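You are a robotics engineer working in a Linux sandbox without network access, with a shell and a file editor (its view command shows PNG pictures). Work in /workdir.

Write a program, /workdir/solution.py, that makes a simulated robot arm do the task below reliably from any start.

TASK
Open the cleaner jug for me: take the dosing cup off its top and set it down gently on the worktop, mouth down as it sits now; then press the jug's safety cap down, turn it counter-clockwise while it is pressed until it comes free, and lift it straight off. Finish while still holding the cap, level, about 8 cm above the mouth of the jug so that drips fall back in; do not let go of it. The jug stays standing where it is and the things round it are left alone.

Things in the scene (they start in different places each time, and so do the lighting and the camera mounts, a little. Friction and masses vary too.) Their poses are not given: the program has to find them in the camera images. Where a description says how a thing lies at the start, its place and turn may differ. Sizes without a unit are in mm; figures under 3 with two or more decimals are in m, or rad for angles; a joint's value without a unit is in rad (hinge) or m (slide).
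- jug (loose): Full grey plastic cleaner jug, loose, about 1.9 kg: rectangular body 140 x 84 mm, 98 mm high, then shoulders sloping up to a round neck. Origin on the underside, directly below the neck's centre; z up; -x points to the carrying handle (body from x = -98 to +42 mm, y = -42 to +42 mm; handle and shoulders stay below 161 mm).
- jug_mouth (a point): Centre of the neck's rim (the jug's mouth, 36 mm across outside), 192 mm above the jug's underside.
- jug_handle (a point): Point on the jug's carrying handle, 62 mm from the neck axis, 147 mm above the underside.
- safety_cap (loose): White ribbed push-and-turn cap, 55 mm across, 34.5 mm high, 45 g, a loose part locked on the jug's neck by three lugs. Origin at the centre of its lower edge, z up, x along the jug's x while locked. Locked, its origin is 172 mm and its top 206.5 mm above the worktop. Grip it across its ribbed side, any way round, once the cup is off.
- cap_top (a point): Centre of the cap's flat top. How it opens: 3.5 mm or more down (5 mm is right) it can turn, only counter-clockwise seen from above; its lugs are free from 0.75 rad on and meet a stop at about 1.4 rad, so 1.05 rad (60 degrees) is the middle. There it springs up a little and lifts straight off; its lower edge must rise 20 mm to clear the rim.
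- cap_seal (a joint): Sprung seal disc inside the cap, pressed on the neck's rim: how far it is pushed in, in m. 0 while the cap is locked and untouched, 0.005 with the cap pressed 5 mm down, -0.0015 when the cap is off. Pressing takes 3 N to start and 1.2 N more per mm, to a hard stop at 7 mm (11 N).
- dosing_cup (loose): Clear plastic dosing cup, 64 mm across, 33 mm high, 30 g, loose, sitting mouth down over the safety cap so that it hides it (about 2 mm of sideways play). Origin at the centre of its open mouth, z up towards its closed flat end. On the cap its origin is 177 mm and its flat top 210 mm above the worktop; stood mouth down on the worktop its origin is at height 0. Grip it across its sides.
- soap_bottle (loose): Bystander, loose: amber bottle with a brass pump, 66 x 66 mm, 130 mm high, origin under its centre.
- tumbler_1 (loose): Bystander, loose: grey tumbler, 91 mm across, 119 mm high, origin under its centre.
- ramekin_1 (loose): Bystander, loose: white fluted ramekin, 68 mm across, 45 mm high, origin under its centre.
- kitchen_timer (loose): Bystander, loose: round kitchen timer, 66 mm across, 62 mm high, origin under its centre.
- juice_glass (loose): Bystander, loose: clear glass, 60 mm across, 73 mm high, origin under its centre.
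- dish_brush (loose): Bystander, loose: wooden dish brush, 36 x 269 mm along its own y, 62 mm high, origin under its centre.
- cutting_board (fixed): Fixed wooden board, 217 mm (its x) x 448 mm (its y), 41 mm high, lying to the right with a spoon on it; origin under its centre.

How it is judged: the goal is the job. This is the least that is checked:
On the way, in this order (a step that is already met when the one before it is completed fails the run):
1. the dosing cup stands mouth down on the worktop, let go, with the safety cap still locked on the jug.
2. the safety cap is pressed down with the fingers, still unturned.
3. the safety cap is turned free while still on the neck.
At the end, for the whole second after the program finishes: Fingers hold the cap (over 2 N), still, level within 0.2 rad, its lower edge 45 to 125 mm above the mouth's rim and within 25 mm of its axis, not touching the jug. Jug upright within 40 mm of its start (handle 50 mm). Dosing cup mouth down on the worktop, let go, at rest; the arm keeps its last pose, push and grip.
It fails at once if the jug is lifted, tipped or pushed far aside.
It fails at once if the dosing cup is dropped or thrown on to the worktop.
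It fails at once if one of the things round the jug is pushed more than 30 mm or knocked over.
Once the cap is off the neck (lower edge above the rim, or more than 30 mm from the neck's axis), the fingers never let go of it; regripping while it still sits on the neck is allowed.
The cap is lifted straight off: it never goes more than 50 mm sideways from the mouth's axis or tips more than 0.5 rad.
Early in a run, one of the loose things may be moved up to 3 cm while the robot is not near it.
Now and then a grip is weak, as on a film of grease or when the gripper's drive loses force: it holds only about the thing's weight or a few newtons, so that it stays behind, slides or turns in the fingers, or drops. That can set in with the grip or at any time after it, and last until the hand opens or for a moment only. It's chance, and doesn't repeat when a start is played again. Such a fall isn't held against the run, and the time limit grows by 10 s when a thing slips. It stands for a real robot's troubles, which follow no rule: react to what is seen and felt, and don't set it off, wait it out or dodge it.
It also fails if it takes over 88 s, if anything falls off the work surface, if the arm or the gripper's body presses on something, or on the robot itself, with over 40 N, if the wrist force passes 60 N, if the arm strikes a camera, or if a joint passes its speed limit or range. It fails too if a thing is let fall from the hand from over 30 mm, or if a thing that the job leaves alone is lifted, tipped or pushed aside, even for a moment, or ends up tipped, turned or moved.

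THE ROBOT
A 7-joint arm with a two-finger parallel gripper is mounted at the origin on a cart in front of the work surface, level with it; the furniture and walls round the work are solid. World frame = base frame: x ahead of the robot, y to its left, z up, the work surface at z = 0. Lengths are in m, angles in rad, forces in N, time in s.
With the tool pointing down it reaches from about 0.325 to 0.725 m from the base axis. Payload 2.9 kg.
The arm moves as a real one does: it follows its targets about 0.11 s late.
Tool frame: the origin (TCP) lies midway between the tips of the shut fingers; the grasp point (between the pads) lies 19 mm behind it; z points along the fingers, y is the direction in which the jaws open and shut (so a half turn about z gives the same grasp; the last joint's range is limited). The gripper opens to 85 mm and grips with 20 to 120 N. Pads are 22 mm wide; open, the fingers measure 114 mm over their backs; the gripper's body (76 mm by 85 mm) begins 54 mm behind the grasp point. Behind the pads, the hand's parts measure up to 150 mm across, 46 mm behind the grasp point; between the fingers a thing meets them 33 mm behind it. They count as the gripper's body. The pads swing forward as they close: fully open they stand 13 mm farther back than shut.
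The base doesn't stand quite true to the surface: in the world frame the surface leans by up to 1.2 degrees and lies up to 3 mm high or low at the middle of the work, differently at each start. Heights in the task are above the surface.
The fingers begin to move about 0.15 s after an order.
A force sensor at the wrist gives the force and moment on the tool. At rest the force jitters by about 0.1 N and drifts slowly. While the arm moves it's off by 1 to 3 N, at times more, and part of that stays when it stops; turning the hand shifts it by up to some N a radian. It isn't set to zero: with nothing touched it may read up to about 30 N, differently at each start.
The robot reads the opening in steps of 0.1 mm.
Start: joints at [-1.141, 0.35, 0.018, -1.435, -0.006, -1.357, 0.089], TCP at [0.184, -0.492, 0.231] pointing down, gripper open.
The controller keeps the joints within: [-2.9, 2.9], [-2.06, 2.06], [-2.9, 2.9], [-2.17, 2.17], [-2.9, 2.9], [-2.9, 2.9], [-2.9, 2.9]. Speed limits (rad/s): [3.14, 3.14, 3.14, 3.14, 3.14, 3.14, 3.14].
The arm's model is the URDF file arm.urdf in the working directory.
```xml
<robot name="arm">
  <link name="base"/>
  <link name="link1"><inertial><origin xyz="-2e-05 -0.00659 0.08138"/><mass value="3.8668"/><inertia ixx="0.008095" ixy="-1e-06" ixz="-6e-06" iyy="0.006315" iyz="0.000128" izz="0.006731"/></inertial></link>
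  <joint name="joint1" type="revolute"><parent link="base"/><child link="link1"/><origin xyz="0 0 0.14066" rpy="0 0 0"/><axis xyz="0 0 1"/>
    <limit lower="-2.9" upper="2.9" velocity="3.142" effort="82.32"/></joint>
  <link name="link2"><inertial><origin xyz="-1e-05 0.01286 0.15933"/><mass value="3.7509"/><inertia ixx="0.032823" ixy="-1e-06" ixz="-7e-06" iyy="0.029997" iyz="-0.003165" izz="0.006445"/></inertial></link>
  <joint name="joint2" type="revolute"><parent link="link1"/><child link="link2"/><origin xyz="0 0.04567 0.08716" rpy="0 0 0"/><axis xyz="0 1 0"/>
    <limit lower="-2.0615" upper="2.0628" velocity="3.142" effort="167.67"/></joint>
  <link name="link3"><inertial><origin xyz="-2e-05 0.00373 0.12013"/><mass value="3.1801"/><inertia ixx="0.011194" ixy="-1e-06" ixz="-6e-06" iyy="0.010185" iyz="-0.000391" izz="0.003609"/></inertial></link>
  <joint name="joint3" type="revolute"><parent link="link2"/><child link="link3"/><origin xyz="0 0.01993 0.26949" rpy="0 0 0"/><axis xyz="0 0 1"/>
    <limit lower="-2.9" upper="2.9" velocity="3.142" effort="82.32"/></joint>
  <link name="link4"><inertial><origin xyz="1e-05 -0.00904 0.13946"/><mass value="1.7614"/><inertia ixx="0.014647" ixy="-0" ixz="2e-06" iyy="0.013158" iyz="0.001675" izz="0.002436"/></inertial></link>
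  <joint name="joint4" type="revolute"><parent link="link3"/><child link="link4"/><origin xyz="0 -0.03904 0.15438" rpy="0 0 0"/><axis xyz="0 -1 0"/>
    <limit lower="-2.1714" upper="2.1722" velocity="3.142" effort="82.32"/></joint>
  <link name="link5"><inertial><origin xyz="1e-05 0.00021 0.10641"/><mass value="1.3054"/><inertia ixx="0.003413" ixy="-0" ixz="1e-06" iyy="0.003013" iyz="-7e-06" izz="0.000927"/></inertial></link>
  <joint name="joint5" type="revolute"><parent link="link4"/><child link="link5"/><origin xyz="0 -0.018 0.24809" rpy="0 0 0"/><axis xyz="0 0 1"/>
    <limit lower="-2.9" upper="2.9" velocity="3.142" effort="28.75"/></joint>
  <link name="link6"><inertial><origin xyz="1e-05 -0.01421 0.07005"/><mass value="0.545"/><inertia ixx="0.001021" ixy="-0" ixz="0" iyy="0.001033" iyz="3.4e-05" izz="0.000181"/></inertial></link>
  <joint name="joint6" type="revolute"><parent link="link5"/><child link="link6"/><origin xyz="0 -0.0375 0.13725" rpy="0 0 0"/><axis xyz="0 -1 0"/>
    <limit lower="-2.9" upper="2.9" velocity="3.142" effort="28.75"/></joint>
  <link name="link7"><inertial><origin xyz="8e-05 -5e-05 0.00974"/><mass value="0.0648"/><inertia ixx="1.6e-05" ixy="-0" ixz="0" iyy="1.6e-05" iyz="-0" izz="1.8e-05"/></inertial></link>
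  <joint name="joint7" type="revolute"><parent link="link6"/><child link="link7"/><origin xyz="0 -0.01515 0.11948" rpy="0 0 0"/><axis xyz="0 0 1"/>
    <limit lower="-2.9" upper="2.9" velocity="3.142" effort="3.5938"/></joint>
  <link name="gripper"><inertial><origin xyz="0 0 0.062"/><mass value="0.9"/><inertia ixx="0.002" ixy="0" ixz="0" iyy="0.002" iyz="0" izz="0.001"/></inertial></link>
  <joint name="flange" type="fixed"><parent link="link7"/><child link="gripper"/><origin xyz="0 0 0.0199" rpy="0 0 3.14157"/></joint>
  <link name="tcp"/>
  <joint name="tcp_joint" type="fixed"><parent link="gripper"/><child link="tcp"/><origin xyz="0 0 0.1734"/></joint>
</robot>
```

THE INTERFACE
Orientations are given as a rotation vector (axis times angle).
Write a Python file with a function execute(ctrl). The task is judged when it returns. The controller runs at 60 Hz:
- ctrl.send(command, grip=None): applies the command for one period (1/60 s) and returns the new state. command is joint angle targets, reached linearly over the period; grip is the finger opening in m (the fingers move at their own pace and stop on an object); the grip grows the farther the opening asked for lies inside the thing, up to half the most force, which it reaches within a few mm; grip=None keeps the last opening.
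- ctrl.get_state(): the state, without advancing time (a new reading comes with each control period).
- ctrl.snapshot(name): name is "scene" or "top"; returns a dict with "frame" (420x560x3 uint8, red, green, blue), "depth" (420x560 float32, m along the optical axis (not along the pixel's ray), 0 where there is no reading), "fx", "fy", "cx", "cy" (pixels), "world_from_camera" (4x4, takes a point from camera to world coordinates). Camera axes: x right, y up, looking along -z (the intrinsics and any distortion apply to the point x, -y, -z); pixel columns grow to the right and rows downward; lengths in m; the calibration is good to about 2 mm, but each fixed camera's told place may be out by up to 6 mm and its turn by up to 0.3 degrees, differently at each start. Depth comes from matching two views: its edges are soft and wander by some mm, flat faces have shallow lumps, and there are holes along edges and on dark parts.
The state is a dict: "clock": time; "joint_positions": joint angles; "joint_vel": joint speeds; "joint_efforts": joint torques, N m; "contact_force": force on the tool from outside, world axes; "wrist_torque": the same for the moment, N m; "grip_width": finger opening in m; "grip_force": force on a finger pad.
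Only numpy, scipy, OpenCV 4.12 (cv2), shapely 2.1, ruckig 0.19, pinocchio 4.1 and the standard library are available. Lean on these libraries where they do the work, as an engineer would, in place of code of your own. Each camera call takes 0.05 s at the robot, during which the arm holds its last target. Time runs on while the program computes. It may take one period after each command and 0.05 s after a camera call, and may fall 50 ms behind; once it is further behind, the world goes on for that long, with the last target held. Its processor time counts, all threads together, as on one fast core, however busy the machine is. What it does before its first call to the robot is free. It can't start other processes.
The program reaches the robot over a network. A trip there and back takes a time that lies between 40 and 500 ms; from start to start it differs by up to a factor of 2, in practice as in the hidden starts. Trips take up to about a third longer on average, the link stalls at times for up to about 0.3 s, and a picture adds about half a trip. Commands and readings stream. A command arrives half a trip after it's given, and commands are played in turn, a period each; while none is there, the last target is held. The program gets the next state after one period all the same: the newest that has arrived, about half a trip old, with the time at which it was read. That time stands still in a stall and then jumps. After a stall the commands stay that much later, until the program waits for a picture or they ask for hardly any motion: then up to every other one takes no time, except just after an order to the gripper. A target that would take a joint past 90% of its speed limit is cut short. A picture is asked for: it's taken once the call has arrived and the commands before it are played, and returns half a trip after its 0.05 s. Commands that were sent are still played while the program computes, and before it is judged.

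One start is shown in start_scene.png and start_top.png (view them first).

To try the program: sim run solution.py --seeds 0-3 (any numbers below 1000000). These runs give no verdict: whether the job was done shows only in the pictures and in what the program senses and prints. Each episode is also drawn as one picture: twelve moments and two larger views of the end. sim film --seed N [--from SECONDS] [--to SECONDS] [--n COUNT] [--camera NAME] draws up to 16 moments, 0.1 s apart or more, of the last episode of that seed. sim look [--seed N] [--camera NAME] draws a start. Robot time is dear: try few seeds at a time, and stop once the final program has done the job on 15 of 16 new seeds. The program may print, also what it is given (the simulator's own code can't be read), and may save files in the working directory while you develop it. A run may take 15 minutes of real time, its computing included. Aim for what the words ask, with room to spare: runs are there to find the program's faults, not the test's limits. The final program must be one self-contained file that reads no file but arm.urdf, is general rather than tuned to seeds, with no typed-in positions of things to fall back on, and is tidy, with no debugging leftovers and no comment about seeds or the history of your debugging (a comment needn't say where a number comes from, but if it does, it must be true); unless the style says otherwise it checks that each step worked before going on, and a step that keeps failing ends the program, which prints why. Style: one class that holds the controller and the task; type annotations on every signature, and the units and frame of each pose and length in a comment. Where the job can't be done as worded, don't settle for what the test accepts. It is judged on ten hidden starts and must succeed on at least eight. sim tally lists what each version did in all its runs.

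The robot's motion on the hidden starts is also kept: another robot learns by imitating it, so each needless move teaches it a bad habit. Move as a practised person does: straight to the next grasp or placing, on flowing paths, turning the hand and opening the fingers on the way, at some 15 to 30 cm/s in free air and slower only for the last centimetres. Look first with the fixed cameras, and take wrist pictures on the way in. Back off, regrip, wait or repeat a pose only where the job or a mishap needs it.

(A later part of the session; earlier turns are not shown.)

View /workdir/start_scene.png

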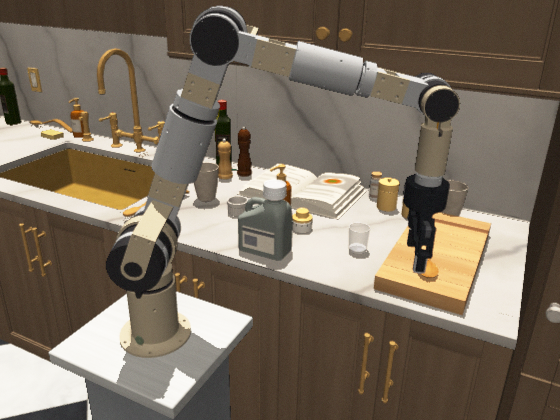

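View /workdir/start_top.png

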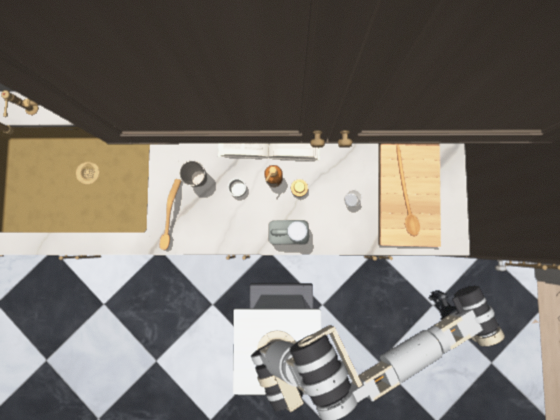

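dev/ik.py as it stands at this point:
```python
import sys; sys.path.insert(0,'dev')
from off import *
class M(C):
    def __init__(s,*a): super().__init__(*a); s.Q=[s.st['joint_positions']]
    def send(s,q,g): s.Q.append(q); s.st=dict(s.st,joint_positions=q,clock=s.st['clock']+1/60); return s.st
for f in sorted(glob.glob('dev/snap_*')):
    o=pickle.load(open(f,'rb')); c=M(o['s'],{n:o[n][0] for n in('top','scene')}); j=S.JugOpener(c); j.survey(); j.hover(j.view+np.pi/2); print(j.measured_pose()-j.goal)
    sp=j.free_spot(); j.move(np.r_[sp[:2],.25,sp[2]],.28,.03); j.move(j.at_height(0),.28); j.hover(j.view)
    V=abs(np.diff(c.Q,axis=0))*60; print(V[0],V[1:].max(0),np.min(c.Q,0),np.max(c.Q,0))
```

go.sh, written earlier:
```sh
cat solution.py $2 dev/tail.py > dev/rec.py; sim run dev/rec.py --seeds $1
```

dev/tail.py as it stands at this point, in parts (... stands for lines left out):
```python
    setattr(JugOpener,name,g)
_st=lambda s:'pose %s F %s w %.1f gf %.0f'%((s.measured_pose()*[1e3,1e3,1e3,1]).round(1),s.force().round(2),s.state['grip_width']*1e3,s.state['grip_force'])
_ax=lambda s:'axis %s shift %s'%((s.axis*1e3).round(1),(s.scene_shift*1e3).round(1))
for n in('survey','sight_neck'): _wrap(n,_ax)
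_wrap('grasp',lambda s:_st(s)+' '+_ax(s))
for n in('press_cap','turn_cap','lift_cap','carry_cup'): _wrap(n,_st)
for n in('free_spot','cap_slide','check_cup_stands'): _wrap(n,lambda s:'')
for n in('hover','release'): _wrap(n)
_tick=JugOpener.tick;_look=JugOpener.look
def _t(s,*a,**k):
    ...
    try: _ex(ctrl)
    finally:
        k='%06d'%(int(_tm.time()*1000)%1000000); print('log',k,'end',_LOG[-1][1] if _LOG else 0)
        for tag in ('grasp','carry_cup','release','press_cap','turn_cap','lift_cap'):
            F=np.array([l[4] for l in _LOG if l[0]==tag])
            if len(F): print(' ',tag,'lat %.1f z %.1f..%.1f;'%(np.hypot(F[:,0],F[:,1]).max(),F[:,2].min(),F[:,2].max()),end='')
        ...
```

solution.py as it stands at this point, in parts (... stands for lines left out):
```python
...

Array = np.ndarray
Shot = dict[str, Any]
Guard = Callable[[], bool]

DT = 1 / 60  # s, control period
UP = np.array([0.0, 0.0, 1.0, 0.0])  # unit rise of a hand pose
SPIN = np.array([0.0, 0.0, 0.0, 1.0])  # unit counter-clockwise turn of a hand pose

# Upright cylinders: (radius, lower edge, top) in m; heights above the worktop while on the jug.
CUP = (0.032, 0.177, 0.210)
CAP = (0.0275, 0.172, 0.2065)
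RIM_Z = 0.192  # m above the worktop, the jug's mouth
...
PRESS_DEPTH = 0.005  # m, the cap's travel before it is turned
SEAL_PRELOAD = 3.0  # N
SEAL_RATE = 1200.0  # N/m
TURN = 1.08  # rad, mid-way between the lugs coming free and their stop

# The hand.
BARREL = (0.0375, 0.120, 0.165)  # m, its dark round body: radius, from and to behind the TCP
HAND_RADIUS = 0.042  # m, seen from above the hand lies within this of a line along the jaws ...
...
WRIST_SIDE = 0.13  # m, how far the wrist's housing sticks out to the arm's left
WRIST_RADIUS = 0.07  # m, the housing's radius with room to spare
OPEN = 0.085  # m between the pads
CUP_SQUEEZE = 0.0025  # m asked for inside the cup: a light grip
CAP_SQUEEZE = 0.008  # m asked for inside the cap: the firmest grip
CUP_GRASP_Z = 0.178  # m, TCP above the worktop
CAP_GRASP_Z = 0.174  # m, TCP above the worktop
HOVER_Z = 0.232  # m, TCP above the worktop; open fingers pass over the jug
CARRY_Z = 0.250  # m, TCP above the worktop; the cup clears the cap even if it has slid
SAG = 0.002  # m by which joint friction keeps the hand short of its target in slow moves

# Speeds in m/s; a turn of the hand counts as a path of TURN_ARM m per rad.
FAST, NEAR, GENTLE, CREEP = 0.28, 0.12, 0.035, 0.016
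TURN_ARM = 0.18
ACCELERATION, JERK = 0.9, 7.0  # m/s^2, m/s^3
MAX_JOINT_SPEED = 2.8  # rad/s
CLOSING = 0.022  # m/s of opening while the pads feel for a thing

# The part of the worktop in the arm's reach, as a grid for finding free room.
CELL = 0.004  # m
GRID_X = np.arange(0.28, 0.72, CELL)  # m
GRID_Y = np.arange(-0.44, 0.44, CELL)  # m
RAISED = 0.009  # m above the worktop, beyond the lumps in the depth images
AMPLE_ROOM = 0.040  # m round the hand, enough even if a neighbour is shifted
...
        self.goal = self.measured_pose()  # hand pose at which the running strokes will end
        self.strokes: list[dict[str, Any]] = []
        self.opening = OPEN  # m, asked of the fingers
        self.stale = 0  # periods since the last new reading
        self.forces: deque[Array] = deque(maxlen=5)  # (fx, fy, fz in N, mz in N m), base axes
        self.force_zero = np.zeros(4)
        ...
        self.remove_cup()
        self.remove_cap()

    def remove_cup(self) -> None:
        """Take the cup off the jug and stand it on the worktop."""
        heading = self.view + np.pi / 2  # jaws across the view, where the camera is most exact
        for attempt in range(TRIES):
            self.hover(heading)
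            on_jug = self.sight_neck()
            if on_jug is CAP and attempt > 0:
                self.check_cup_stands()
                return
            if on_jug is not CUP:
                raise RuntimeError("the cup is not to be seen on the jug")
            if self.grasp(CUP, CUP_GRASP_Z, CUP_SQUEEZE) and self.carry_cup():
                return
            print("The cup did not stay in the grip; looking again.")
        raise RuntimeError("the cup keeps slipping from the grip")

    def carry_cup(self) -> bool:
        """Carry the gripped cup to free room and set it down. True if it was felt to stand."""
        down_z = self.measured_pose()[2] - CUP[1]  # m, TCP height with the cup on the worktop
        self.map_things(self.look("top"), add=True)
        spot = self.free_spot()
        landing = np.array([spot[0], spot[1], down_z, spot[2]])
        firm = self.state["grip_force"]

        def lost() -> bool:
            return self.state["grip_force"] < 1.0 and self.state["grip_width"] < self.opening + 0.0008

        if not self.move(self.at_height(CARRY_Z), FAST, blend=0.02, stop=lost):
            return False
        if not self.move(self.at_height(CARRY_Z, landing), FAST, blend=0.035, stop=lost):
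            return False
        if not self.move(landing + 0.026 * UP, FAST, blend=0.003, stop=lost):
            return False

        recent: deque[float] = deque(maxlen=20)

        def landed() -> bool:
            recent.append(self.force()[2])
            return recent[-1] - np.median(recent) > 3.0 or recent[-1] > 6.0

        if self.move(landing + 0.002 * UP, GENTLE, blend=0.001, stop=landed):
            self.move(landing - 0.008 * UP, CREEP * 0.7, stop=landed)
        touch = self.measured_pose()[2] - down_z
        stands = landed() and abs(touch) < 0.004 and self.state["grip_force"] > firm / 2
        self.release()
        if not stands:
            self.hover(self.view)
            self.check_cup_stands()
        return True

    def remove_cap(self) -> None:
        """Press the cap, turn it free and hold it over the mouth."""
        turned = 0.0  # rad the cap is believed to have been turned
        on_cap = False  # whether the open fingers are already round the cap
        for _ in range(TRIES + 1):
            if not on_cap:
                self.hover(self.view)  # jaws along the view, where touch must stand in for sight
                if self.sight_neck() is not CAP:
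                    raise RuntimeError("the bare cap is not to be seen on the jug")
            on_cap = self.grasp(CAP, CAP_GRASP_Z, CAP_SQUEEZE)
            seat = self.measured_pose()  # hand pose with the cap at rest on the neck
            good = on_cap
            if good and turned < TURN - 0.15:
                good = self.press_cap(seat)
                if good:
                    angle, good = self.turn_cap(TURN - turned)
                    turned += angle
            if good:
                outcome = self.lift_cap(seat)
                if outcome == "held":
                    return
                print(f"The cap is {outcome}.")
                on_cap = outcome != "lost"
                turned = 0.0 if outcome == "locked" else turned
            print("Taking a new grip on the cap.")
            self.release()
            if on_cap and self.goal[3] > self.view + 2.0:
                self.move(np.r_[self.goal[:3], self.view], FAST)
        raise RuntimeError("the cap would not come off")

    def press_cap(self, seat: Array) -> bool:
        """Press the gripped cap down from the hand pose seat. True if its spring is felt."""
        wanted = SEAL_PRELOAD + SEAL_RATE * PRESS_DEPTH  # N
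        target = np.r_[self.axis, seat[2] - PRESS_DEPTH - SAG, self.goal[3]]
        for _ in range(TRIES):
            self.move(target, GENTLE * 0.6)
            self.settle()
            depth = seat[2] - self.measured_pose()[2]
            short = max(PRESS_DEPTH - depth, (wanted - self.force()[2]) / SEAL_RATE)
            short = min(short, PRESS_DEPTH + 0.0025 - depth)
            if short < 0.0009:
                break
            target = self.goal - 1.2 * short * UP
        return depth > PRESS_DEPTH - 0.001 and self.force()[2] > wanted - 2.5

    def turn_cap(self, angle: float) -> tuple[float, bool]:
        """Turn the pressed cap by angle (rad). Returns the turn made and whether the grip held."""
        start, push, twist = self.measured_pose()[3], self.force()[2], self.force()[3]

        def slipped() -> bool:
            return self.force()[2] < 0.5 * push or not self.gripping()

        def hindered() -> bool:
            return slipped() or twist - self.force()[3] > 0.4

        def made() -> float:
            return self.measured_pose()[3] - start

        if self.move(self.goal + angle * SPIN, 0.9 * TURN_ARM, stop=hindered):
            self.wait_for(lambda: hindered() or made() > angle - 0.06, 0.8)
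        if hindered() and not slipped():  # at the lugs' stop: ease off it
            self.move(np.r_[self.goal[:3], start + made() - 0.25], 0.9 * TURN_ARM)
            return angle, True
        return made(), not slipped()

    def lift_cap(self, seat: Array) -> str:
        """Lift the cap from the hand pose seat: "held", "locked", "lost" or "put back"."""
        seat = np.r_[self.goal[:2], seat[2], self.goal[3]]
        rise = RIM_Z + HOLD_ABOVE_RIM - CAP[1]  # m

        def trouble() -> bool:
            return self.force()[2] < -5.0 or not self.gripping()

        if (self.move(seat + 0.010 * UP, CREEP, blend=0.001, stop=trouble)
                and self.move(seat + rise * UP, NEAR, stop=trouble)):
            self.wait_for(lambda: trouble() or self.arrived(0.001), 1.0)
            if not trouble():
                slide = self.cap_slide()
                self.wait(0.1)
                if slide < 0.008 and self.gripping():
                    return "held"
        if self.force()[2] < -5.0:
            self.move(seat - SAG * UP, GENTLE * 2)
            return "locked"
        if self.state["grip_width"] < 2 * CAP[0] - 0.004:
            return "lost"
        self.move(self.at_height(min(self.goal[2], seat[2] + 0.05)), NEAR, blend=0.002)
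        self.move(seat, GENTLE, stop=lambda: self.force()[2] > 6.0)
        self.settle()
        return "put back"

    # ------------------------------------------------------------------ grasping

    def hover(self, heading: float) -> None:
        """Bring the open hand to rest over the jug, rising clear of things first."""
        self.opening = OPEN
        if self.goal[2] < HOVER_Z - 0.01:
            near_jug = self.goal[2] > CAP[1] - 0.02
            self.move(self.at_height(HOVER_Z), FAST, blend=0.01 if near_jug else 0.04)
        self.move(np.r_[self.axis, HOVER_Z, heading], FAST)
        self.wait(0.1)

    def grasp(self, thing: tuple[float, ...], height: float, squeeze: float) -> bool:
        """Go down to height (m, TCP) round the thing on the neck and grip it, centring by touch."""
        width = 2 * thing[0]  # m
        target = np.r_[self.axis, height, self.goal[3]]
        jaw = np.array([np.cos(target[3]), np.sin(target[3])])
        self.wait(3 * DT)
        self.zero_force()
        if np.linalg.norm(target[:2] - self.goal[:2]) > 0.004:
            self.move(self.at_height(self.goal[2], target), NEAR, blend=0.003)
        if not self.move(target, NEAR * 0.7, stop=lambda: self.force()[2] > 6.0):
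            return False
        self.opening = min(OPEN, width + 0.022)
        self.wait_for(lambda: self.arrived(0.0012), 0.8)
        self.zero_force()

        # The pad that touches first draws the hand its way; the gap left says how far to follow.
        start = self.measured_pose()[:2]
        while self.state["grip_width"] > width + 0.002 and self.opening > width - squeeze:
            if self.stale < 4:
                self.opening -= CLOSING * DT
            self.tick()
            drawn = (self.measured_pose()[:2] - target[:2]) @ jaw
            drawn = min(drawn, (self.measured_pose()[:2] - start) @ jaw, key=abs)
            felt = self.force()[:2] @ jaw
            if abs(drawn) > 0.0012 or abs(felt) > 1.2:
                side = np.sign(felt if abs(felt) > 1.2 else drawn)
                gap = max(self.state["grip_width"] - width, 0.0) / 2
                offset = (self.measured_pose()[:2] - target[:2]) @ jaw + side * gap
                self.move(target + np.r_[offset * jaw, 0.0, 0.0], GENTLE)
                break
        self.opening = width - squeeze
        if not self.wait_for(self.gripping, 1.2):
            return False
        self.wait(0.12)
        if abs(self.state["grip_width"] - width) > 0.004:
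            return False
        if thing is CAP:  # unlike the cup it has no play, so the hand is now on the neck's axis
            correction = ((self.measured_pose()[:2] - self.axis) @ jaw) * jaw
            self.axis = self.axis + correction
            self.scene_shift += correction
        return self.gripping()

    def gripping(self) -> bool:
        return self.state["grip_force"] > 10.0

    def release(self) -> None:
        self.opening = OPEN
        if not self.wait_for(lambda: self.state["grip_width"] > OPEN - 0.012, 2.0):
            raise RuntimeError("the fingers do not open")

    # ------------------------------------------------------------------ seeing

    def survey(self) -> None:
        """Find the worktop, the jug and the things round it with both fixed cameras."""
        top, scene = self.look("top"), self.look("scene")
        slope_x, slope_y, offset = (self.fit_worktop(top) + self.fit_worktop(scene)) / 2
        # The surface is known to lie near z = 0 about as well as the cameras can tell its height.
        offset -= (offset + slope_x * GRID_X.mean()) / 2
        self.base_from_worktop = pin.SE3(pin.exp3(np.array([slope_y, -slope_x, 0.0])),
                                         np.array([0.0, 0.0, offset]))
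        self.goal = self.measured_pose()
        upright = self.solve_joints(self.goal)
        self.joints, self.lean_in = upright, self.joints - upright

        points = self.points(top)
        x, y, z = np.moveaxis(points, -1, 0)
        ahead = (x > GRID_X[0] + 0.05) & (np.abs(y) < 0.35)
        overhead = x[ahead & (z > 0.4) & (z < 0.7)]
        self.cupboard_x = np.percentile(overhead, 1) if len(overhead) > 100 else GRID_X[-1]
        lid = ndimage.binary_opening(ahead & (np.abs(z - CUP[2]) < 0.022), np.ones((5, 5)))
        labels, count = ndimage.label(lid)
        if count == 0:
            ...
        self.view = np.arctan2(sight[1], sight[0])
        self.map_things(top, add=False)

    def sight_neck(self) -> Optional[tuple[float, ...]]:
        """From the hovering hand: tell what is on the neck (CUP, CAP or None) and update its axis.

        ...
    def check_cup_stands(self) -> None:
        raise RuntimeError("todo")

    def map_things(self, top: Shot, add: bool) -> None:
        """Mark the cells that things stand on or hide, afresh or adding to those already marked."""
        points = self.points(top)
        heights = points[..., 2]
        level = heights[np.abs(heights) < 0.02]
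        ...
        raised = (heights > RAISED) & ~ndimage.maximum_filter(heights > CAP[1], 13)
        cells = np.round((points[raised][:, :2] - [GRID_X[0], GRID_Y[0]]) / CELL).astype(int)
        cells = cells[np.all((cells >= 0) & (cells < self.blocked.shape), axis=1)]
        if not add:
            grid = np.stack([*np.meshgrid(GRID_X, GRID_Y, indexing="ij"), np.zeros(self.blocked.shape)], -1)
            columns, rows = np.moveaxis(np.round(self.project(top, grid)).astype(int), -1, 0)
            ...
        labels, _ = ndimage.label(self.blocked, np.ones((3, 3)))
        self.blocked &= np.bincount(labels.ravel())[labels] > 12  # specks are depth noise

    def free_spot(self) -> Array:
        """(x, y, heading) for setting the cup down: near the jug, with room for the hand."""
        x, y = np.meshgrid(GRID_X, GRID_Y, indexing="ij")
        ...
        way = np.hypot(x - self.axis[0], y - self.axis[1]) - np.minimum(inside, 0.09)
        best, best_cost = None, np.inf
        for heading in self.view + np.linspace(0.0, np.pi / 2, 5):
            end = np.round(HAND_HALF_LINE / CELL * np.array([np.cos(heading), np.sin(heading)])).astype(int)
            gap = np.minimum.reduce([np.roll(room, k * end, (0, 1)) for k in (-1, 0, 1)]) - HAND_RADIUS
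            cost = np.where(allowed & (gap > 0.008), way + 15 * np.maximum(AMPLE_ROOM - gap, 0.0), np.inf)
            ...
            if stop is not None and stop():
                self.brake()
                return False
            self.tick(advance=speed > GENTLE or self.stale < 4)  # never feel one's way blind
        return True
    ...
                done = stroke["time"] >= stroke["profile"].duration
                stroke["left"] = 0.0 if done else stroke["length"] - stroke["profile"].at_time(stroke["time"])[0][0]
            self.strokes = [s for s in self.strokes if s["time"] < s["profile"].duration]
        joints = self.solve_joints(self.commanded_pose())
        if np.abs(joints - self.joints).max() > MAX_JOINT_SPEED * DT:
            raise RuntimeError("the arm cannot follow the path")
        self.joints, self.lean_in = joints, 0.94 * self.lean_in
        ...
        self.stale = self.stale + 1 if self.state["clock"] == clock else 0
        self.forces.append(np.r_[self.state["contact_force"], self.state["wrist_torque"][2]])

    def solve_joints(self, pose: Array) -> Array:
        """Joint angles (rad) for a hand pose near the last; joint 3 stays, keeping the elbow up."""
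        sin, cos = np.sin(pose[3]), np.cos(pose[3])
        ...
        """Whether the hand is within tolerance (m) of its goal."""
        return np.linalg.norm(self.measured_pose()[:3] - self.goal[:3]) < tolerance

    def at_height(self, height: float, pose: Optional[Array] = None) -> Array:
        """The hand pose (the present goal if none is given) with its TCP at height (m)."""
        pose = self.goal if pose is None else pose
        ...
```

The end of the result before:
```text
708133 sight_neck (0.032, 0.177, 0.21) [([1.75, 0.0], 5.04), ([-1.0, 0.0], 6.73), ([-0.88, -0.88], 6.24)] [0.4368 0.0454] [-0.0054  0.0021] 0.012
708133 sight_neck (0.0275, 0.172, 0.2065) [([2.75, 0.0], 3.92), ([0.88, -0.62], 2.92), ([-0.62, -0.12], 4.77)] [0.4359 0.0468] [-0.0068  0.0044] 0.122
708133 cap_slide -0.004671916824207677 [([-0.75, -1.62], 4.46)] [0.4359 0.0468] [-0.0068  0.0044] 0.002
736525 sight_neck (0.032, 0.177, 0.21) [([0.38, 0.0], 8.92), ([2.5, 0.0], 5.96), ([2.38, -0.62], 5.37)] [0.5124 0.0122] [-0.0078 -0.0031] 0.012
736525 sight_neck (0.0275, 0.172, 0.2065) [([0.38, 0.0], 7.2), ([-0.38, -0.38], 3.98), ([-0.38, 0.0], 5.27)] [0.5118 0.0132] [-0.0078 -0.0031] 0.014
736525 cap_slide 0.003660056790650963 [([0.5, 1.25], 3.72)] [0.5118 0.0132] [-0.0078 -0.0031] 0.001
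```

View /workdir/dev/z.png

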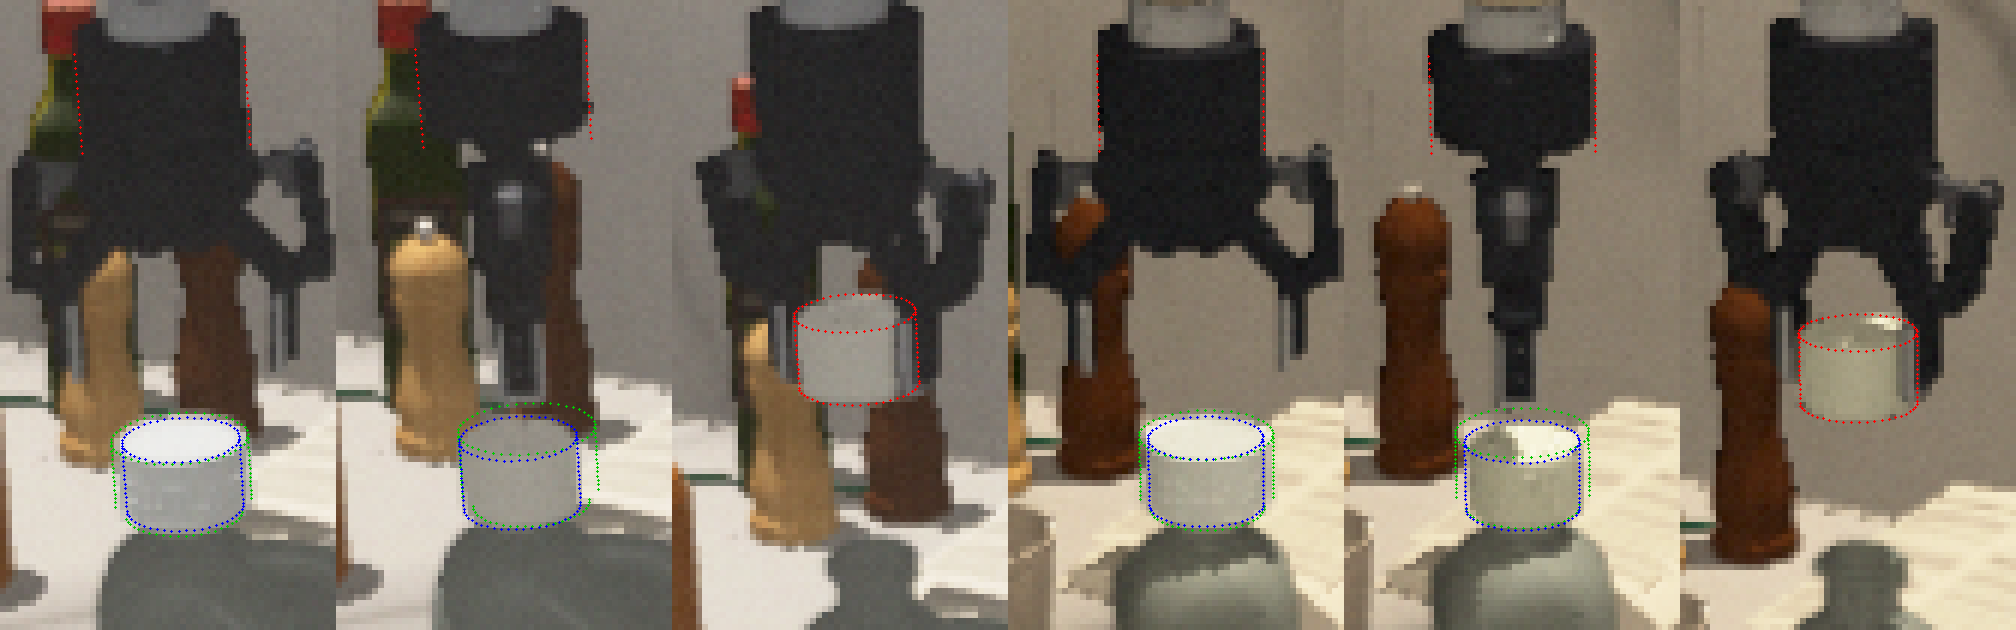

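```bash
cd /workdir; python3 - <<'E'
s=open('solution.py').read()
a=s.index('    def remove_cup(self)'); b=s.index('    def gripping(self)')
s=s[:a]+'''    def remove_cup(self) -> None:
        """Take the cup off the jug and stand it on the worktop."""
        heading = self.view + np.pi / 2  # jaws across the view, where the camera is most exact
        for attempt in range(TRIES):
            self.hover(heading)
            self.wait(0.15)
            shot = self.look("scene")
            if self.sight_neck(shot) is not CUP:
                if attempt == 0:
                    raise RuntimeError("the cup is not to be seen on the jug")
                break
            self.sight_hand(shot)
            if self.grasp(CUP, CUP_GRASP_Z, 0.006):
                if self.carry_cup():
                    return
                if np.linalg.norm(self.goal[:2] - self.axis) > AWAY:
                    break
            print("The cup did not come with the hand; looking again.")
        else:
            raise RuntimeError("the cup keeps slipping from the grip")
        print("The cup slipped on the way; looking how it stands.")
        self.check_cup_stands()

    def carry_cup(self) -> bool:
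        """Carry the gripped cup to free room and set it down. True if it was felt to stand flat."""
        down_z = self.measured_pose()[2] - CUP[1]  # m, TCP height with the cup on the worktop
        self.map_things(self.look("top"), add=True)
        x, y, heading = self.free_spot()
        landing = np.array([x, y, down_z, heading])

        def landed() -> bool:
            return self.force()[2] > 3.0

        def height() -> float:
            return self.measured_pose()[2] - down_z

        if not (self.move(self.at_height(CARRY_Z), FAST, blend=0.02, stop=self.empty)
                and self.move(self.at_height(CARRY_Z, landing), FAST, blend=0.035, stop=self.empty)
                and self.move(landing + 0.026 * UP, FAST, blend=0.003, stop=self.empty)):
            return False
        self.zero_force()
        for _ in range(TRIES):
            if self.move(self.at_height(min(self.goal[2], down_z + 0.002), landing), GENTLE, 0.001, landed):
                self.move(landing - 0.008 * UP, CREEP, stop=landed)
            if height() < 0.003:
                break
            self.settle()  # a touch this early counts only if it lasts
            if landed():
                break
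        flat = landed() and abs(height()) < 0.004 and self.gripping()
        self.opening = OPEN
        self.move(self.at_height(down_z + height()), GENTLE)  # take the load off the cup
        self.release()
        return flat

    def remove_cap(self) -> None:
        """Press the cap, turn it free and hold it over the mouth."""
        turned = 0.0  # rad by which the cap is known to have been turned
        round_cap = False  # whether the open fingers already stand round the cap
        for _ in range(TRIES + 1):
            if not round_cap:
                self.hover(self.view)  # jaws along the view, where touch must stand in for sight
                if self.sight_neck(self.look("scene")) is not CAP:
                    raise RuntimeError("the bare cap is not to be seen on the jug")
            elif self.goal[3] > self.view + 2.0:
                self.move(np.r_[self.goal[:3], self.view], FAST)
            round_cap = ready = self.grasp(CAP, CAP_GRASP_Z, 0.009)
            seat_z = self.measured_pose()[2]  # m, TCP height with the cap at rest on the neck
            self.yielding = ready
            if ready and turned < TURN - 0.15:
                ready = self.press_cap(seat_z, by_depth=turned == 0.0)
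                if ready:
                    angle, ready = self.turn_cap(TURN - turned)
                    turned += angle
            if ready:
                outcome = self.lift_cap(seat_z)
                if outcome == "held":
                    return
                print(f"The cap is {outcome}.")
                round_cap = outcome != "lost"
                turned = 0.0 if outcome == "locked" else turned
            self.yielding = False
            print("Taking a new grip on the cap.")
            self.release()
        raise RuntimeError("the cap would not come off")

    def press_cap(self, seat_z: float, by_depth: bool) -> bool:
        """Press the cap down from TCP height seat_z (m). True if its spring is felt to push back.

        A part-turned cap is already held some way down by its lugs: then only the force tells.
        """
        wanted = SEAL_PRELOAD + SEAL_RATE * PRESS_DEPTH  # N
        target = np.r_[self.axis, seat_z - PRESS_DEPTH - (SAG if by_depth else 0.0), self.goal[3]]
        for _ in range(TRIES):
            self.move(target, GENTLE)
            self.settle()
            depth, push = seat_z - self.measured_pose()[2], self.force()[2]
            short = (wanted - push) / SEAL_RATE  # m
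            if by_depth and push < wanted + 3.0:
                short = max(short, PRESS_DEPTH - depth)
            short = min(short, PRESS_DEPTH + 0.0025 - depth)
            if short < 0.0008 or not self.gripping():
                break
            target = self.goal - 1.3 * short * UP
        return push > wanted - 2.5 and self.gripping()

    def turn_cap(self, angle: float) -> tuple[float, bool]:
        """Turn the pressed cap by angle (rad). Returns the turn surely made and whether the grip held."""
        start, (_, _, push, twist) = self.measured_pose()[3], self.force()
        made, slipped, at_stop = 0.0, False, False

        def hindered() -> bool:
            nonlocal made, slipped, at_stop
            slipped = slipped or self.force()[2] < 0.5 * push or not self.gripping()
            at_stop = at_stop or twist - self.force()[3] > STOP_TORQUE
            if not (slipped or at_stop):
                made = self.measured_pose()[3] - start
            return slipped or at_stop

        if self.move(self.goal + angle * SPIN, TURN_RATE * TURN_ARM, stop=hindered):
            self.wait_for(lambda: hindered() or made > angle - 0.08, 0.8)
        if slipped:
            return max(made - 0.05, 0.0), False
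        if at_stop:
            self.move(np.r_[self.goal[:3], start + made - 0.25], TURN_RATE * TURN_ARM)
        return angle, True

    def lift_cap(self, seat_z: float) -> str:
        """Lift the cap from TCP height seat_z (m). It ends up "held", "locked", "lost" or "put back"."""
        rise = RIM_Z + HOLD_ABOVE_RIM - CAP[1]  # m

        def pulling() -> bool:
            return self.force()[2] < -5.0

        def trouble() -> bool:
            return pulling() or not self.gripping()

        # Creep past the height at which lugs that still held would begin to lift the jug.
        free = (self.move(self.at_height(seat_z - 0.001), GENTLE, blend=0.001, stop=trouble)
                and self.move(self.at_height(seat_z + 0.008), CREEP, blend=0.0005, stop=trouble))
        self.yielding = False
        if free and self.move(np.r_[self.axis, seat_z + rise, self.goal[3]], NEAR, stop=trouble):
            self.wait_for(lambda: trouble() or self.arrived(0.002), 1.0)
            if not trouble() and self.cap_slide(rise) < 0.010 and self.gripping():
                return "held"
        if pulling():
            self.move(self.at_height(seat_z - SAG), NEAR)
            return "locked"
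        if self.empty():
            return "lost"
        self.move(self.at_height(min(self.goal[2], seat_z + 0.045)), NEAR, blend=0.002)
        self.move(self.at_height(seat_z), GENTLE, stop=lambda: self.force()[2] > 6.0)
        self.settle()
        return "lost" if self.empty() else "put back"

    # ------------------------------------------------------------------ grasping

    def hover(self, heading: float, place: Optional[Array] = None) -> None:
        """Bring the open hand over place (x, y), by default the neck, rising clear of things first."""
        self.opening = OPEN
        if self.goal[2] < HOVER_Z - 0.015:
            over_jug = np.linalg.norm(self.goal[:2] - self.axis) < AWAY
            self.move(self.at_height(HOVER_Z), FAST, blend=0.005 if over_jug else 0.04)
        self.move(np.r_[self.axis if place is None else place, HOVER_Z, heading], FAST)

    def grasp(self, thing: Cylinder, height: float, doubt: float) -> bool:
        """Lower the TCP to height (m) round the thing on the neck and grip it firmly.

        doubt (m) is how far from its supposed place along the jaws the thing may be.
        """
        width = 2 * thing[0]  # m
        target = np.r_[self.axis, height, self.goal[3]]
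        self.zero_force()

        def bumped() -> bool:
            return self.force()[2] > 7.0

        if np.linalg.norm(target[:2] - self.goal[:2]) > 0.006:
            self.move(self.at_height(self.goal[2], target), NEAR, blend=0.004)
        if not self.move(target, DESCENT, blend=0.012, stop=bumped):
            return False
        for _ in range(2):
            self.opening = width + 2 * doubt
            self.wait_for(lambda: bumped() or self.arrived(0.0012), 1.0)
            if bumped():
                self.brake()
                return False
            self.zero_force()
            if self.close_on(width):
                if thing is CAP:  # unlike the cup it has no play: the hand is now on the neck's axis
                    jaw = self.direction(target[3])
                    self.correct_axis(((self.measured_pose()[:2] - self.axis) @ jaw) * jaw)
                return True
            self.release()
        return False

    def close_on(self, width: float) -> bool:
        """Shut the fingers on a thing width (m) across, centring by touch. True if they hold it."""
        jaw, start = self.direction(self.goal[3]), self.measured_pose()[:2]
        while self.state["grip_width"] > width + 0.002 and self.opening > width - SQUEEZE:
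            if self.stale < STALE:
                self.opening -= CLOSING * DT
            self.tick()
            # The pad that touches first draws the hand its way; the gap left says how far to follow.
            off_goal = (self.measured_pose()[:2] - self.goal[:2]) @ jaw
            drawn = min(off_goal, (self.measured_pose()[:2] - start) @ jaw, key=abs)
            felt = self.force()[:2] @ jaw
            if abs(drawn) > 0.0012 or abs(felt) > 1.2:
                side = np.sign(felt if abs(felt) > 1.2 else drawn)
                gap = max(self.state["grip_width"] - width, 0.0) / 2
                self.move(self.goal + np.r_[(off_goal + side * gap) * jaw, 0.0, 0.0], GENTLE)
                break
        self.opening = width - SQUEEZE
        self.wait_for(self.gripping, 0.9)
        self.wait(0.1)
        return self.gripping() and abs(self.state["grip_width"] - width) < 0.004

    def empty(self) -> bool:
        """Whether the fingers have shut on nothing."""
        return self.state["grip_width"] < self.opening + SQUEEZE / 2 and self.state["grip_force"] < 2.0

'''+s[b:]
s=s.replace('return self.state["grip_force"] > 10.0','return self.state["grip_force"] > FIRM')
a=s.index('    def sight_neck(self)'); b=s.index('    def map_things(self')
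s=s[:a]+'''    def sight_neck(self, scene: Shot) -> Optional[Cylinder]:
        """Tell what is on the neck (CUP, CAP or None) and follow it if the jug has been moved."""
        guess = self.axis - self.scene_shift
        fits = {thing: self.find_on_neck(scene, guess, thing, 14) for thing in (CUP, CAP)}
        thing = CAP if fits[CAP][1] > 1.12 * fits[CUP][1] else CUP  # the cap shows through the cup
        seen, score = fits[thing]
        if score < MIN_OUTLINE:
            return None
        moved = seen - guess
        if np.linalg.norm(moved) < 0.006:  # so slight a change can only be told across the view
            across = self.direction(self.view + np.pi / 2)
            moved = (moved @ across) * across
        else:
            labels, _ = ndimage.label(self.blocked)
            jug = self.blocked & (labels == labels[tuple(self.cells(self.axis))])
            self.blocked |= np.roll(jug, np.round(moved / CELL).astype(int), (0, 1))
        self.axis = self.axis + moved
        return thing

    def sight_hand(self, scene: Shot) -> None:
        """Take out the camera's error across its view, by where it shows the resting hand."""
        hand = self.measured_pose()[:3]
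        radius, low, high = BARREL
        shift, score = self.match(scene, self.sides(scene, hand[:2], (radius, hand[2] + low, hand[2] + high)), (6, 0))
        if score > MIN_OUTLINE:
            centre = hand + [0.0, 0.0, (low + high) / 2]
            error = self.on_level(scene, self.project(scene, centre) + shift, centre[2]) - hand[:2]
            across = self.direction(self.view + np.pi / 2)
            self.correct_axis(-((self.scene_shift + error) @ across) * across)

    def correct_axis(self, correction: Array) -> None:
        """Move the neck's supposed place, and all that the scene camera shows, by (x, y) in m."""
        self.axis = self.axis + correction
        self.scene_shift = self.scene_shift + correction

    def cap_slide(self, rise: float) -> float:
        """How far (m) the cap, lifted by rise (m), is seen to have slid down in the fingers."""
        scene = self.look("scene")
        place = self.axis - self.scene_shift
        shift, _ = self.match(scene, self.outline(scene, place, (CAP[0], CAP[1] + rise, CAP[2] + rise)), (2, 11))
        rows = self.project(scene, np.array([[*place, CAP[2] + rise], [*place, CAP[1] + rise]]))[:, 1]
        return shift[1] * (CAP[2] - CAP[1]) / (rows[1] - rows[0])

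    def check_cup_stands(self) -> None:
        """Draw the arm back and make sure that the cup's flat end faces up where nothing stood."""
        self.hover(self.view, LOOKOUT_REACH * self.axis / np.linalg.norm(self.axis))
        self.wait(0.3)
        points = self.levelled(self.points(self.look("top")))
        flat = ndimage.binary_opening(np.abs(points[..., 2] - (CUP[2] - CUP[1])) < 0.010, np.ones((7, 7)))
        cells = self.cells(points[flat])
        if np.count_nonzero(~self.blocked[cells[:, 0], cells[:, 1]]) < 50:
            raise RuntimeError("the cup slipped and does not stand mouth down on the worktop")

'''+s[b:]
a=s.index('        points = self.points(top)\n        heights'); b=s.index('        if not add:')
s=s[:a]+'''        points = self.levelled(self.points(top))
        heights = points[..., 2]
        near_arm = ndimage.maximum_filter(heights > CAP[1], 13)  # its soft edges would mark cells
        cells = self.cells(points[(heights > RAISED) & ~near_arm])
'''+s[b:]
s=s.replace('''    def free_spot(self)''','''    def levelled(self, points: Array) -> Array:
        """One picture's points (m), shifted so that the worktop it shows is at height 0."""
        x, _, z = np.moveaxis(points, -1, 0)
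        return points - [0.0, 0.0, np.median(z[(x > GRID_X[0]) & (np.abs(z) < 0.02)])]

    def cells(self, points: Array) -> Array:
        """Grid indices of points (m); those outside the grid fall on its border."""
        cells = np.round((points[..., :2] - [GRID_X[0], GRID_Y[0]]) / CELL).astype(int)
        return np.clip(cells, 0, np.array(self.blocked.shape) - 1)

    def free_spot(self)''')
s=s.replace("np.array([np.cos(heading), np.sin(heading)])).astype","self.direction(heading)).astype")
s=s.replace('''    def at_height(self''','''    def direction(self, heading: float) -> Array:
        """Unit vector (x, y) at heading (rad)."""
        return np.array([np.cos(heading), np.sin(heading)])

    def at_height(self''')
s=s.replace("tuple[float, ...]","Cylinder").replace("Guard = Callable[[], bool]\n","Guard = Callable[[], bool]\nCylinder = tuple[float, float, float]  # upright: radius, height of lower edge, height of top, in m\n")
s=s.replace("# Upright cylinders: (radius, lower edge, top) in m; heights above the worktop while on the jug.\n","# The things; heights are above the worktop, with the cup and the cap on the jug.\n")
s=s.replace('''CUP_SQUEEZE = 0.0025  # m asked for inside the cup: a light grip
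CAP_SQUEEZE = 0.008  # m asked for inside the cap: the firmest grip
''','''SQUEEZE = 0.007  # m asked for inside a thing
FIRM = 35.0  # N on a pad; less is a failing grip
''')
s=s.replace("their stop\n","their stop\nSTOP_TORQUE = 0.35  # N m, felt when the lugs meet their stop\n",1)
s=s.replace("SAG = 0.002","AWAY = 0.08  # m from the neck, beyond which the hand is no longer over the jug\nLOOKOUT_REACH = 0.30  # m from the base axis, where the arm leaves the top camera's view free\nSAG = 0.002")
s=s.replace("FAST, NEAR, GENTLE, CREEP = 0.28, 0.12, 0.035, 0.016","FAST, NEAR, DESCENT, GENTLE, CREEP = 0.28, 0.15, 0.10, 0.032, 0.012")
s=s.replace("TURN_ARM = 0.18\n","TURN_ARM = 0.18\nTURN_RATE = 0.9  # rad/s while turning the cap\n")
s=s.replace("feel for a thing\n","feel for a thing\nYIELD_ABOVE = 2.0  # N of sideways load on the jug beyond which the hand gives way ...\nYIELD_RATE = 0.0007  # m/s per N, ... at this rate ...\nYIELD_RANGE = 0.004  # m, ... and no farther than this from the neck's axis\nSTALE = 4  # periods without a new reading that mean the link has stalled\n")
s=s.replace("self.stale < 4","self.stale < STALE")
s=s.replace('''        self.stale = 0  # periods''','''        self.yielding = False  # whether the hand gives way to sideways load
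        self.stale = 0  # periods''')
s=s.replace('''        joints = self.solve_joints(self.commanded_pose())
''','''        if self.yielding and self.stale < STALE:
            self.give_way()
        joints = self.solve_joints(self.commanded_pose())
''')
s=s.replace('''    def solve_joints(self''','''    def give_way(self) -> None:
        """Shift the goal with the sideways load, so that the hand does not lean on the jug."""
        load = self.force()[:2]
        size = np.linalg.norm(load)
        if size > YIELD_ABOVE:
            step = YIELD_RATE * DT * (size - YIELD_ABOVE) * load / size
            if np.linalg.norm(self.goal[:2] + step - self.axis) < YIELD_RANGE:
                self.goal = self.goal + np.r_[step, 0.0, 0.0]

    def solve_joints(self''')
open('solution.py','w').write(s)
t=open('dev/tail.py').read()
t=t.replace("('survey','sight_neck')","('survey','sight_neck','sight_hand')").replace("('hover','release')","('hover','release','close_on')").replace("('grasp','carry_cup','release'","('close_on','carry_cup','release'")
open('dev/tail.py','w').write(t)
E
python3 dev/ik.py | head -2; sh dev/go.sh 2-5
```

```text
[-0. -0. -0.  0.]
[0.0116 0.0077 0.     0.0134 0.0207 0.0152 0.017 ] [0.7372 0.4021 0.     0.5875 0.0198 0.6707 1.3161] [-1.1373  0.0161  0.0223 -1.838  -0.0062 -1.4037 -0.3748] [ 0.4386  0.6171  0.0223 -1.3755  0.0152 -0.8375  1.196 ]
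seed 2: ran (20.72 s, 0.06 s of it while the program computed)
  peaks (forces smoothed over 0.04 s; joint_speed as a share of its limit): {'wrist_N': 21.21, 'joint_speed': 0.61}
  printed:
     0.00- 0.38 survey  axis [521.6 -94.4] shift [ 9.3 -1.8]
     3.10- 3.10 sight_neck (0.032, 0.177, 0.21) axis [521.6 -94.4] shift [ 9.3 -1.8]
     3.10- 3.10 sight_hand  axis [521. -93.] shift [ 8.7 -0.4]
     3.10- 5.02 grasp True pose [521.  -93.2 178.3   2. ] F [-0.12  0.14  3.61  0.  ] w 62.5 gf 64 axis [521. -93.] shift [ 8.7 -0.4]
     5.23- 5.23 free_spot [ 0.456  -0.236   2.0036] 
     5.02- 8.95 carry_cup True pose [ 457.  -236.1    1.8    2. ] F [ 0.1   0.55  0.84 -0.  ] w 75.2 gf 0
    11.53-11.53 sight_neck (0.0275, 0.172, 0.2065) axis [521.1 -93.3] shift [ 8.7 -0.4]
    11.53-13.97 grasp True pose [517.  -93.3 172.    0.4] F [ 0.8   2.1  -3.15  0.01] w 53.3 gf 63 axis [517.8 -94.9] shift [ 5.3 -2. ]
    13.97-15.16 press_cap True pose [517.1 -94.7 167.1   0.4] F [-2.87  4.78  9.65 -0.01] w 53.3 gf 66
    15.16-16.68 turn_cap (1.08, True) pose [515.1 -96.  165.2   1.4] F [-3.82  0.44 10.78 -0.11] w 53.3 gf 66
    19.14-19.37 cap_slide -0.0025420539794335606 
    16.68-19.37 lift_cap held pose [517.7 -94.5 272.2   1.5] F [-0.06  0.57 -0.03 -0.04] w 53.3 gf 65
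    Done: the cup stands on the worktop and the cap is held over the mouth.
    log 019911 end 19.1417
      close_on lat 4.8 z -3.2..4.7;  carry_cup lat 5.4 z -2.3..21.3;  release lat 5.4 z -0.6..21.3;  press_cap lat 6.0 z -6.5..9.6;  turn_cap lat 5.6 z 9.6..11.4;  lift_cap lat 4.1 z -1.9..11.2;
seed 3: ran (21.54 s, 0.06 s of it while the program computed)
  peaks (forces smoothed over 0.04 s; joint_speed as a share of its limit): {'wrist_N': 13.0, 'joint_speed': 0.59}
  printed:
     0.00- 0.30 survey  axis [523.2 -73.7] shift [ 5.8 -4.2]
     3.01- 3.01 sight_neck (0.032, 0.177, 0.21) axis [523.3 -74.1] shift [ 5.8 -4.2]
     3.01- 3.01 sight_hand  axis [521.9 -71.1] shift [ 4.4 -1.3]
     3.01- 4.86 grasp True pose [521.9 -71.1 178.2   2. ] F [-0.2   0.27  3.58 -0.01] w 62.6 gf 64 axis [521.9 -71.1] shift [ 4.4 -1.3]
     5.03- 5.03 free_spot [0.464  0.052  0.4451] 
     4.86- 9.22 carry_cup False pose [464.6  51.9   0.3   0.4] F [0.37 0.27 1.51 0.  ] w 75.3 gf 0
    The cup slipped on the way; looking how it stands.
     9.22-11.73 check_cup_stands  
    13.16-13.16 sight_neck (0.0275, 0.172, 0.2065) axis [521.8 -70.8] shift [ 4.4 -1.3]
    13.16-15.38 grasp True pose [523.4 -71.1 173.1   0.4] F [2.19 0.59 5.06 0.04] w 53.3 gf 62 axis [523.  -70.2] shift [ 5.5 -0.7]
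    15.38-16.46 press_cap True pose [523.3 -71.1 168.    0.4] F [-1.46  0.   11.42  0.05] w 53.3 gf 63
    16.46-17.98 turn_cap (1.08, True) pose [525.4 -70.4 168.    1.5] F [ 1.72  2.31 11.16 -0.09] w 53.3 gf 63
    20.02-20.20 cap_slide 0.0014576237558973147 
    17.98-20.20 lift_cap held pose [522.2 -70.4 272.9   1.5] F [ 0.25 -0.04  0.51 -0.03] w 53.2 gf 63
    Done: the cup stands on the worktop and the cap is held over the mouth.
    log 022693 end 20.025
      close_on lat 2.7 z -0.1..5.1;  carry_cup lat 2.0 z -1.2..14.9;  release lat 0.9 z -0.1..9.3;  press_cap lat 2.6 z 4.9..11.4;  turn_cap lat 3.1 z 10.2..11.7;  lift_cap lat 5.3 z -2.0..11.3;
seed 4: ran (19.1 s, 0.08 s of it while the program computed)
  peaks (forces smoothed over 0.04 s; joint_speed as a share of its limit): {'wrist_N': 19.09, 'joint_speed': 0.56}
  printed:
     0.00- 0.33 survey  axis [569.6 -50.2] shift [-1.5 -5.6]
     3.28- 3.28 sight_neck (0.032, 0.177, 0.21) axis [569.6 -50.2] shift [-1.5 -5.6]
     3.28- 3.28 sight_hand  axis [570.2 -51.5] shift [-0.9 -6.9]
     3.28- 5.12 grasp True pose [570.2 -52.  178.2   2. ] F [-0.12  0.69  3.67  0.  ] w 63.0 gf 65 axis [570.2 -51.5] shift [-0.9 -6.9]
     5.31- 5.31 free_spot [0.46   0.084  1.2266] 
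     5.12- 8.99 carry_cup True pose [460.8  83.3   2.4   1.2] F [ 0.29  0.13 -0.39 -0.01] w 74.4 gf 0
    11.15-11.15 sight_neck (0.0275, 0.172, 0.2065) axis [570.2 -51.5] shift [-0.9 -6.9]
    11.15-13.38 grasp True pose [572.  -50.8 173.    0.4] F [ 1.17  0.72  5.11 -0.  ] w 53.5 gf 62 axis [571.9 -50.7] shift [ 0.8 -6.1]
    13.38-14.03 press_cap True pose [571.9 -50.8 168.5   0.4] F [-2.31  0.74 10.81 -0.  ] w 53.5 gf 63
    14.03-15.55 turn_cap (1.08, True) pose [573.8 -49.9 168.5   1.5] F [ 1.1  -0.11 10.5  -0.16] w 53.5 gf 63
    17.57-17.76 cap_slide 0.004889181081135299 
    15.55-17.76 lift_cap held pose [571.6 -51.1 272.5   1.5] F [ 0.7   0.3   0.7  -0.12] w 53.4 gf 63
    Done: the cup stands on the worktop and the cap is held over the mouth.
    log 018024 end 17.5667
      close_on lat 2.0 z -0.0..5.1;  carry_cup lat 4.6 z -1.0..18.5;  release lat 1.4 z -1.2..15.2;  press_cap lat 2.4 z 5.2..10.8;  turn_cap lat 2.4 z 9.9..11.6;  lift_cap lat 5.0 z -1.2..10.9;
seed 5: ran (18.71 s, 0.07 s of it while the program computed)
  peaks (forces smoothed over 0.04 s; joint_speed as a share of its limit): {'wrist_N': 17.69, 'joint_speed': 0.64}
  printed:
     0.00- 0.26 survey  axis [532.7   7.2] shift [ 0.3 -3.1]
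     3.22- 3.22 sight_neck (0.032, 0.177, 0.21) axis [532.7   7.2] shift [ 0.3 -3.1]
     3.22- 3.22 sight_hand  axis [532.8   7. ] shift [ 0.4 -3.3]
     3.22- 5.02 grasp True pose [532.9   6.8 178.2   2.1] F [-0.87  0.39  3.28 -0.  ] w 62.9 gf 65 axis [532.8   7. ] shift [ 0.4 -3.3]
     5.17- 5.17 free_spot [0.464  0.144  0.8779] 
     5.02- 8.93 carry_cup True pose [463.8 143.7   2.3   0.9] F [0.3  0.24 0.27 0.  ] w 73.3 gf 0
    10.97-10.97 sight_neck (0.0275, 0.172, 0.2065) axis [532.2   8.3] shift [ 0.4 -3.3]
    10.97-13.12 grasp True pose [532.6   8.4 174.2   0.5] F [ 0.05  1.09  3.35 -0.01] w 53.4 gf 62 axis [532.5   8.5] shift [ 0.8 -3.1]
    13.12-13.72 press_cap True pose [532.6   8.4 168.6   0.5] F [-2.5   2.29 10.06  0.01] w 53.4 gf 63
    13.72-15.24 turn_cap (1.08, True) pose [533.9   8.3 168.5   1.5] F [-1.02  2.78 10.26  0.38] w 53.4 gf 63
    17.23-17.38 cap_slide 0.0018602971972913717 
    15.24-17.38 lift_cap held pose [532.1   8.4 273.8   1.6] F [-0.07 -0.23  0.06  0.47] w 53.4 gf 63
    Done: the cup stands on the worktop and the cap is held over the mouth.
    log 015623 end 17.225
      close_on lat 1.1 z -0.0..3.5;  carry_cup lat 2.8 z -2.4..17.8;  release lat 1.1 z -0.1..7.3;  press_cap lat 3.4 z 3.2..10.1;  turn_cap lat 3.4 z 9.8..10.7;  lift_cap lat 4.4 z -2.7..10.3;
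seed 2 drawn, picture: /workdir/pics/film_14_2.png
seed 3 drawn, picture: /workdir/pics/film_14_3.png
seed 4 drawn, picture: /workdir/pics/film_14_4.png
seed 5 drawn, picture: /workdir/pics/film_14_5.png
4 run
```

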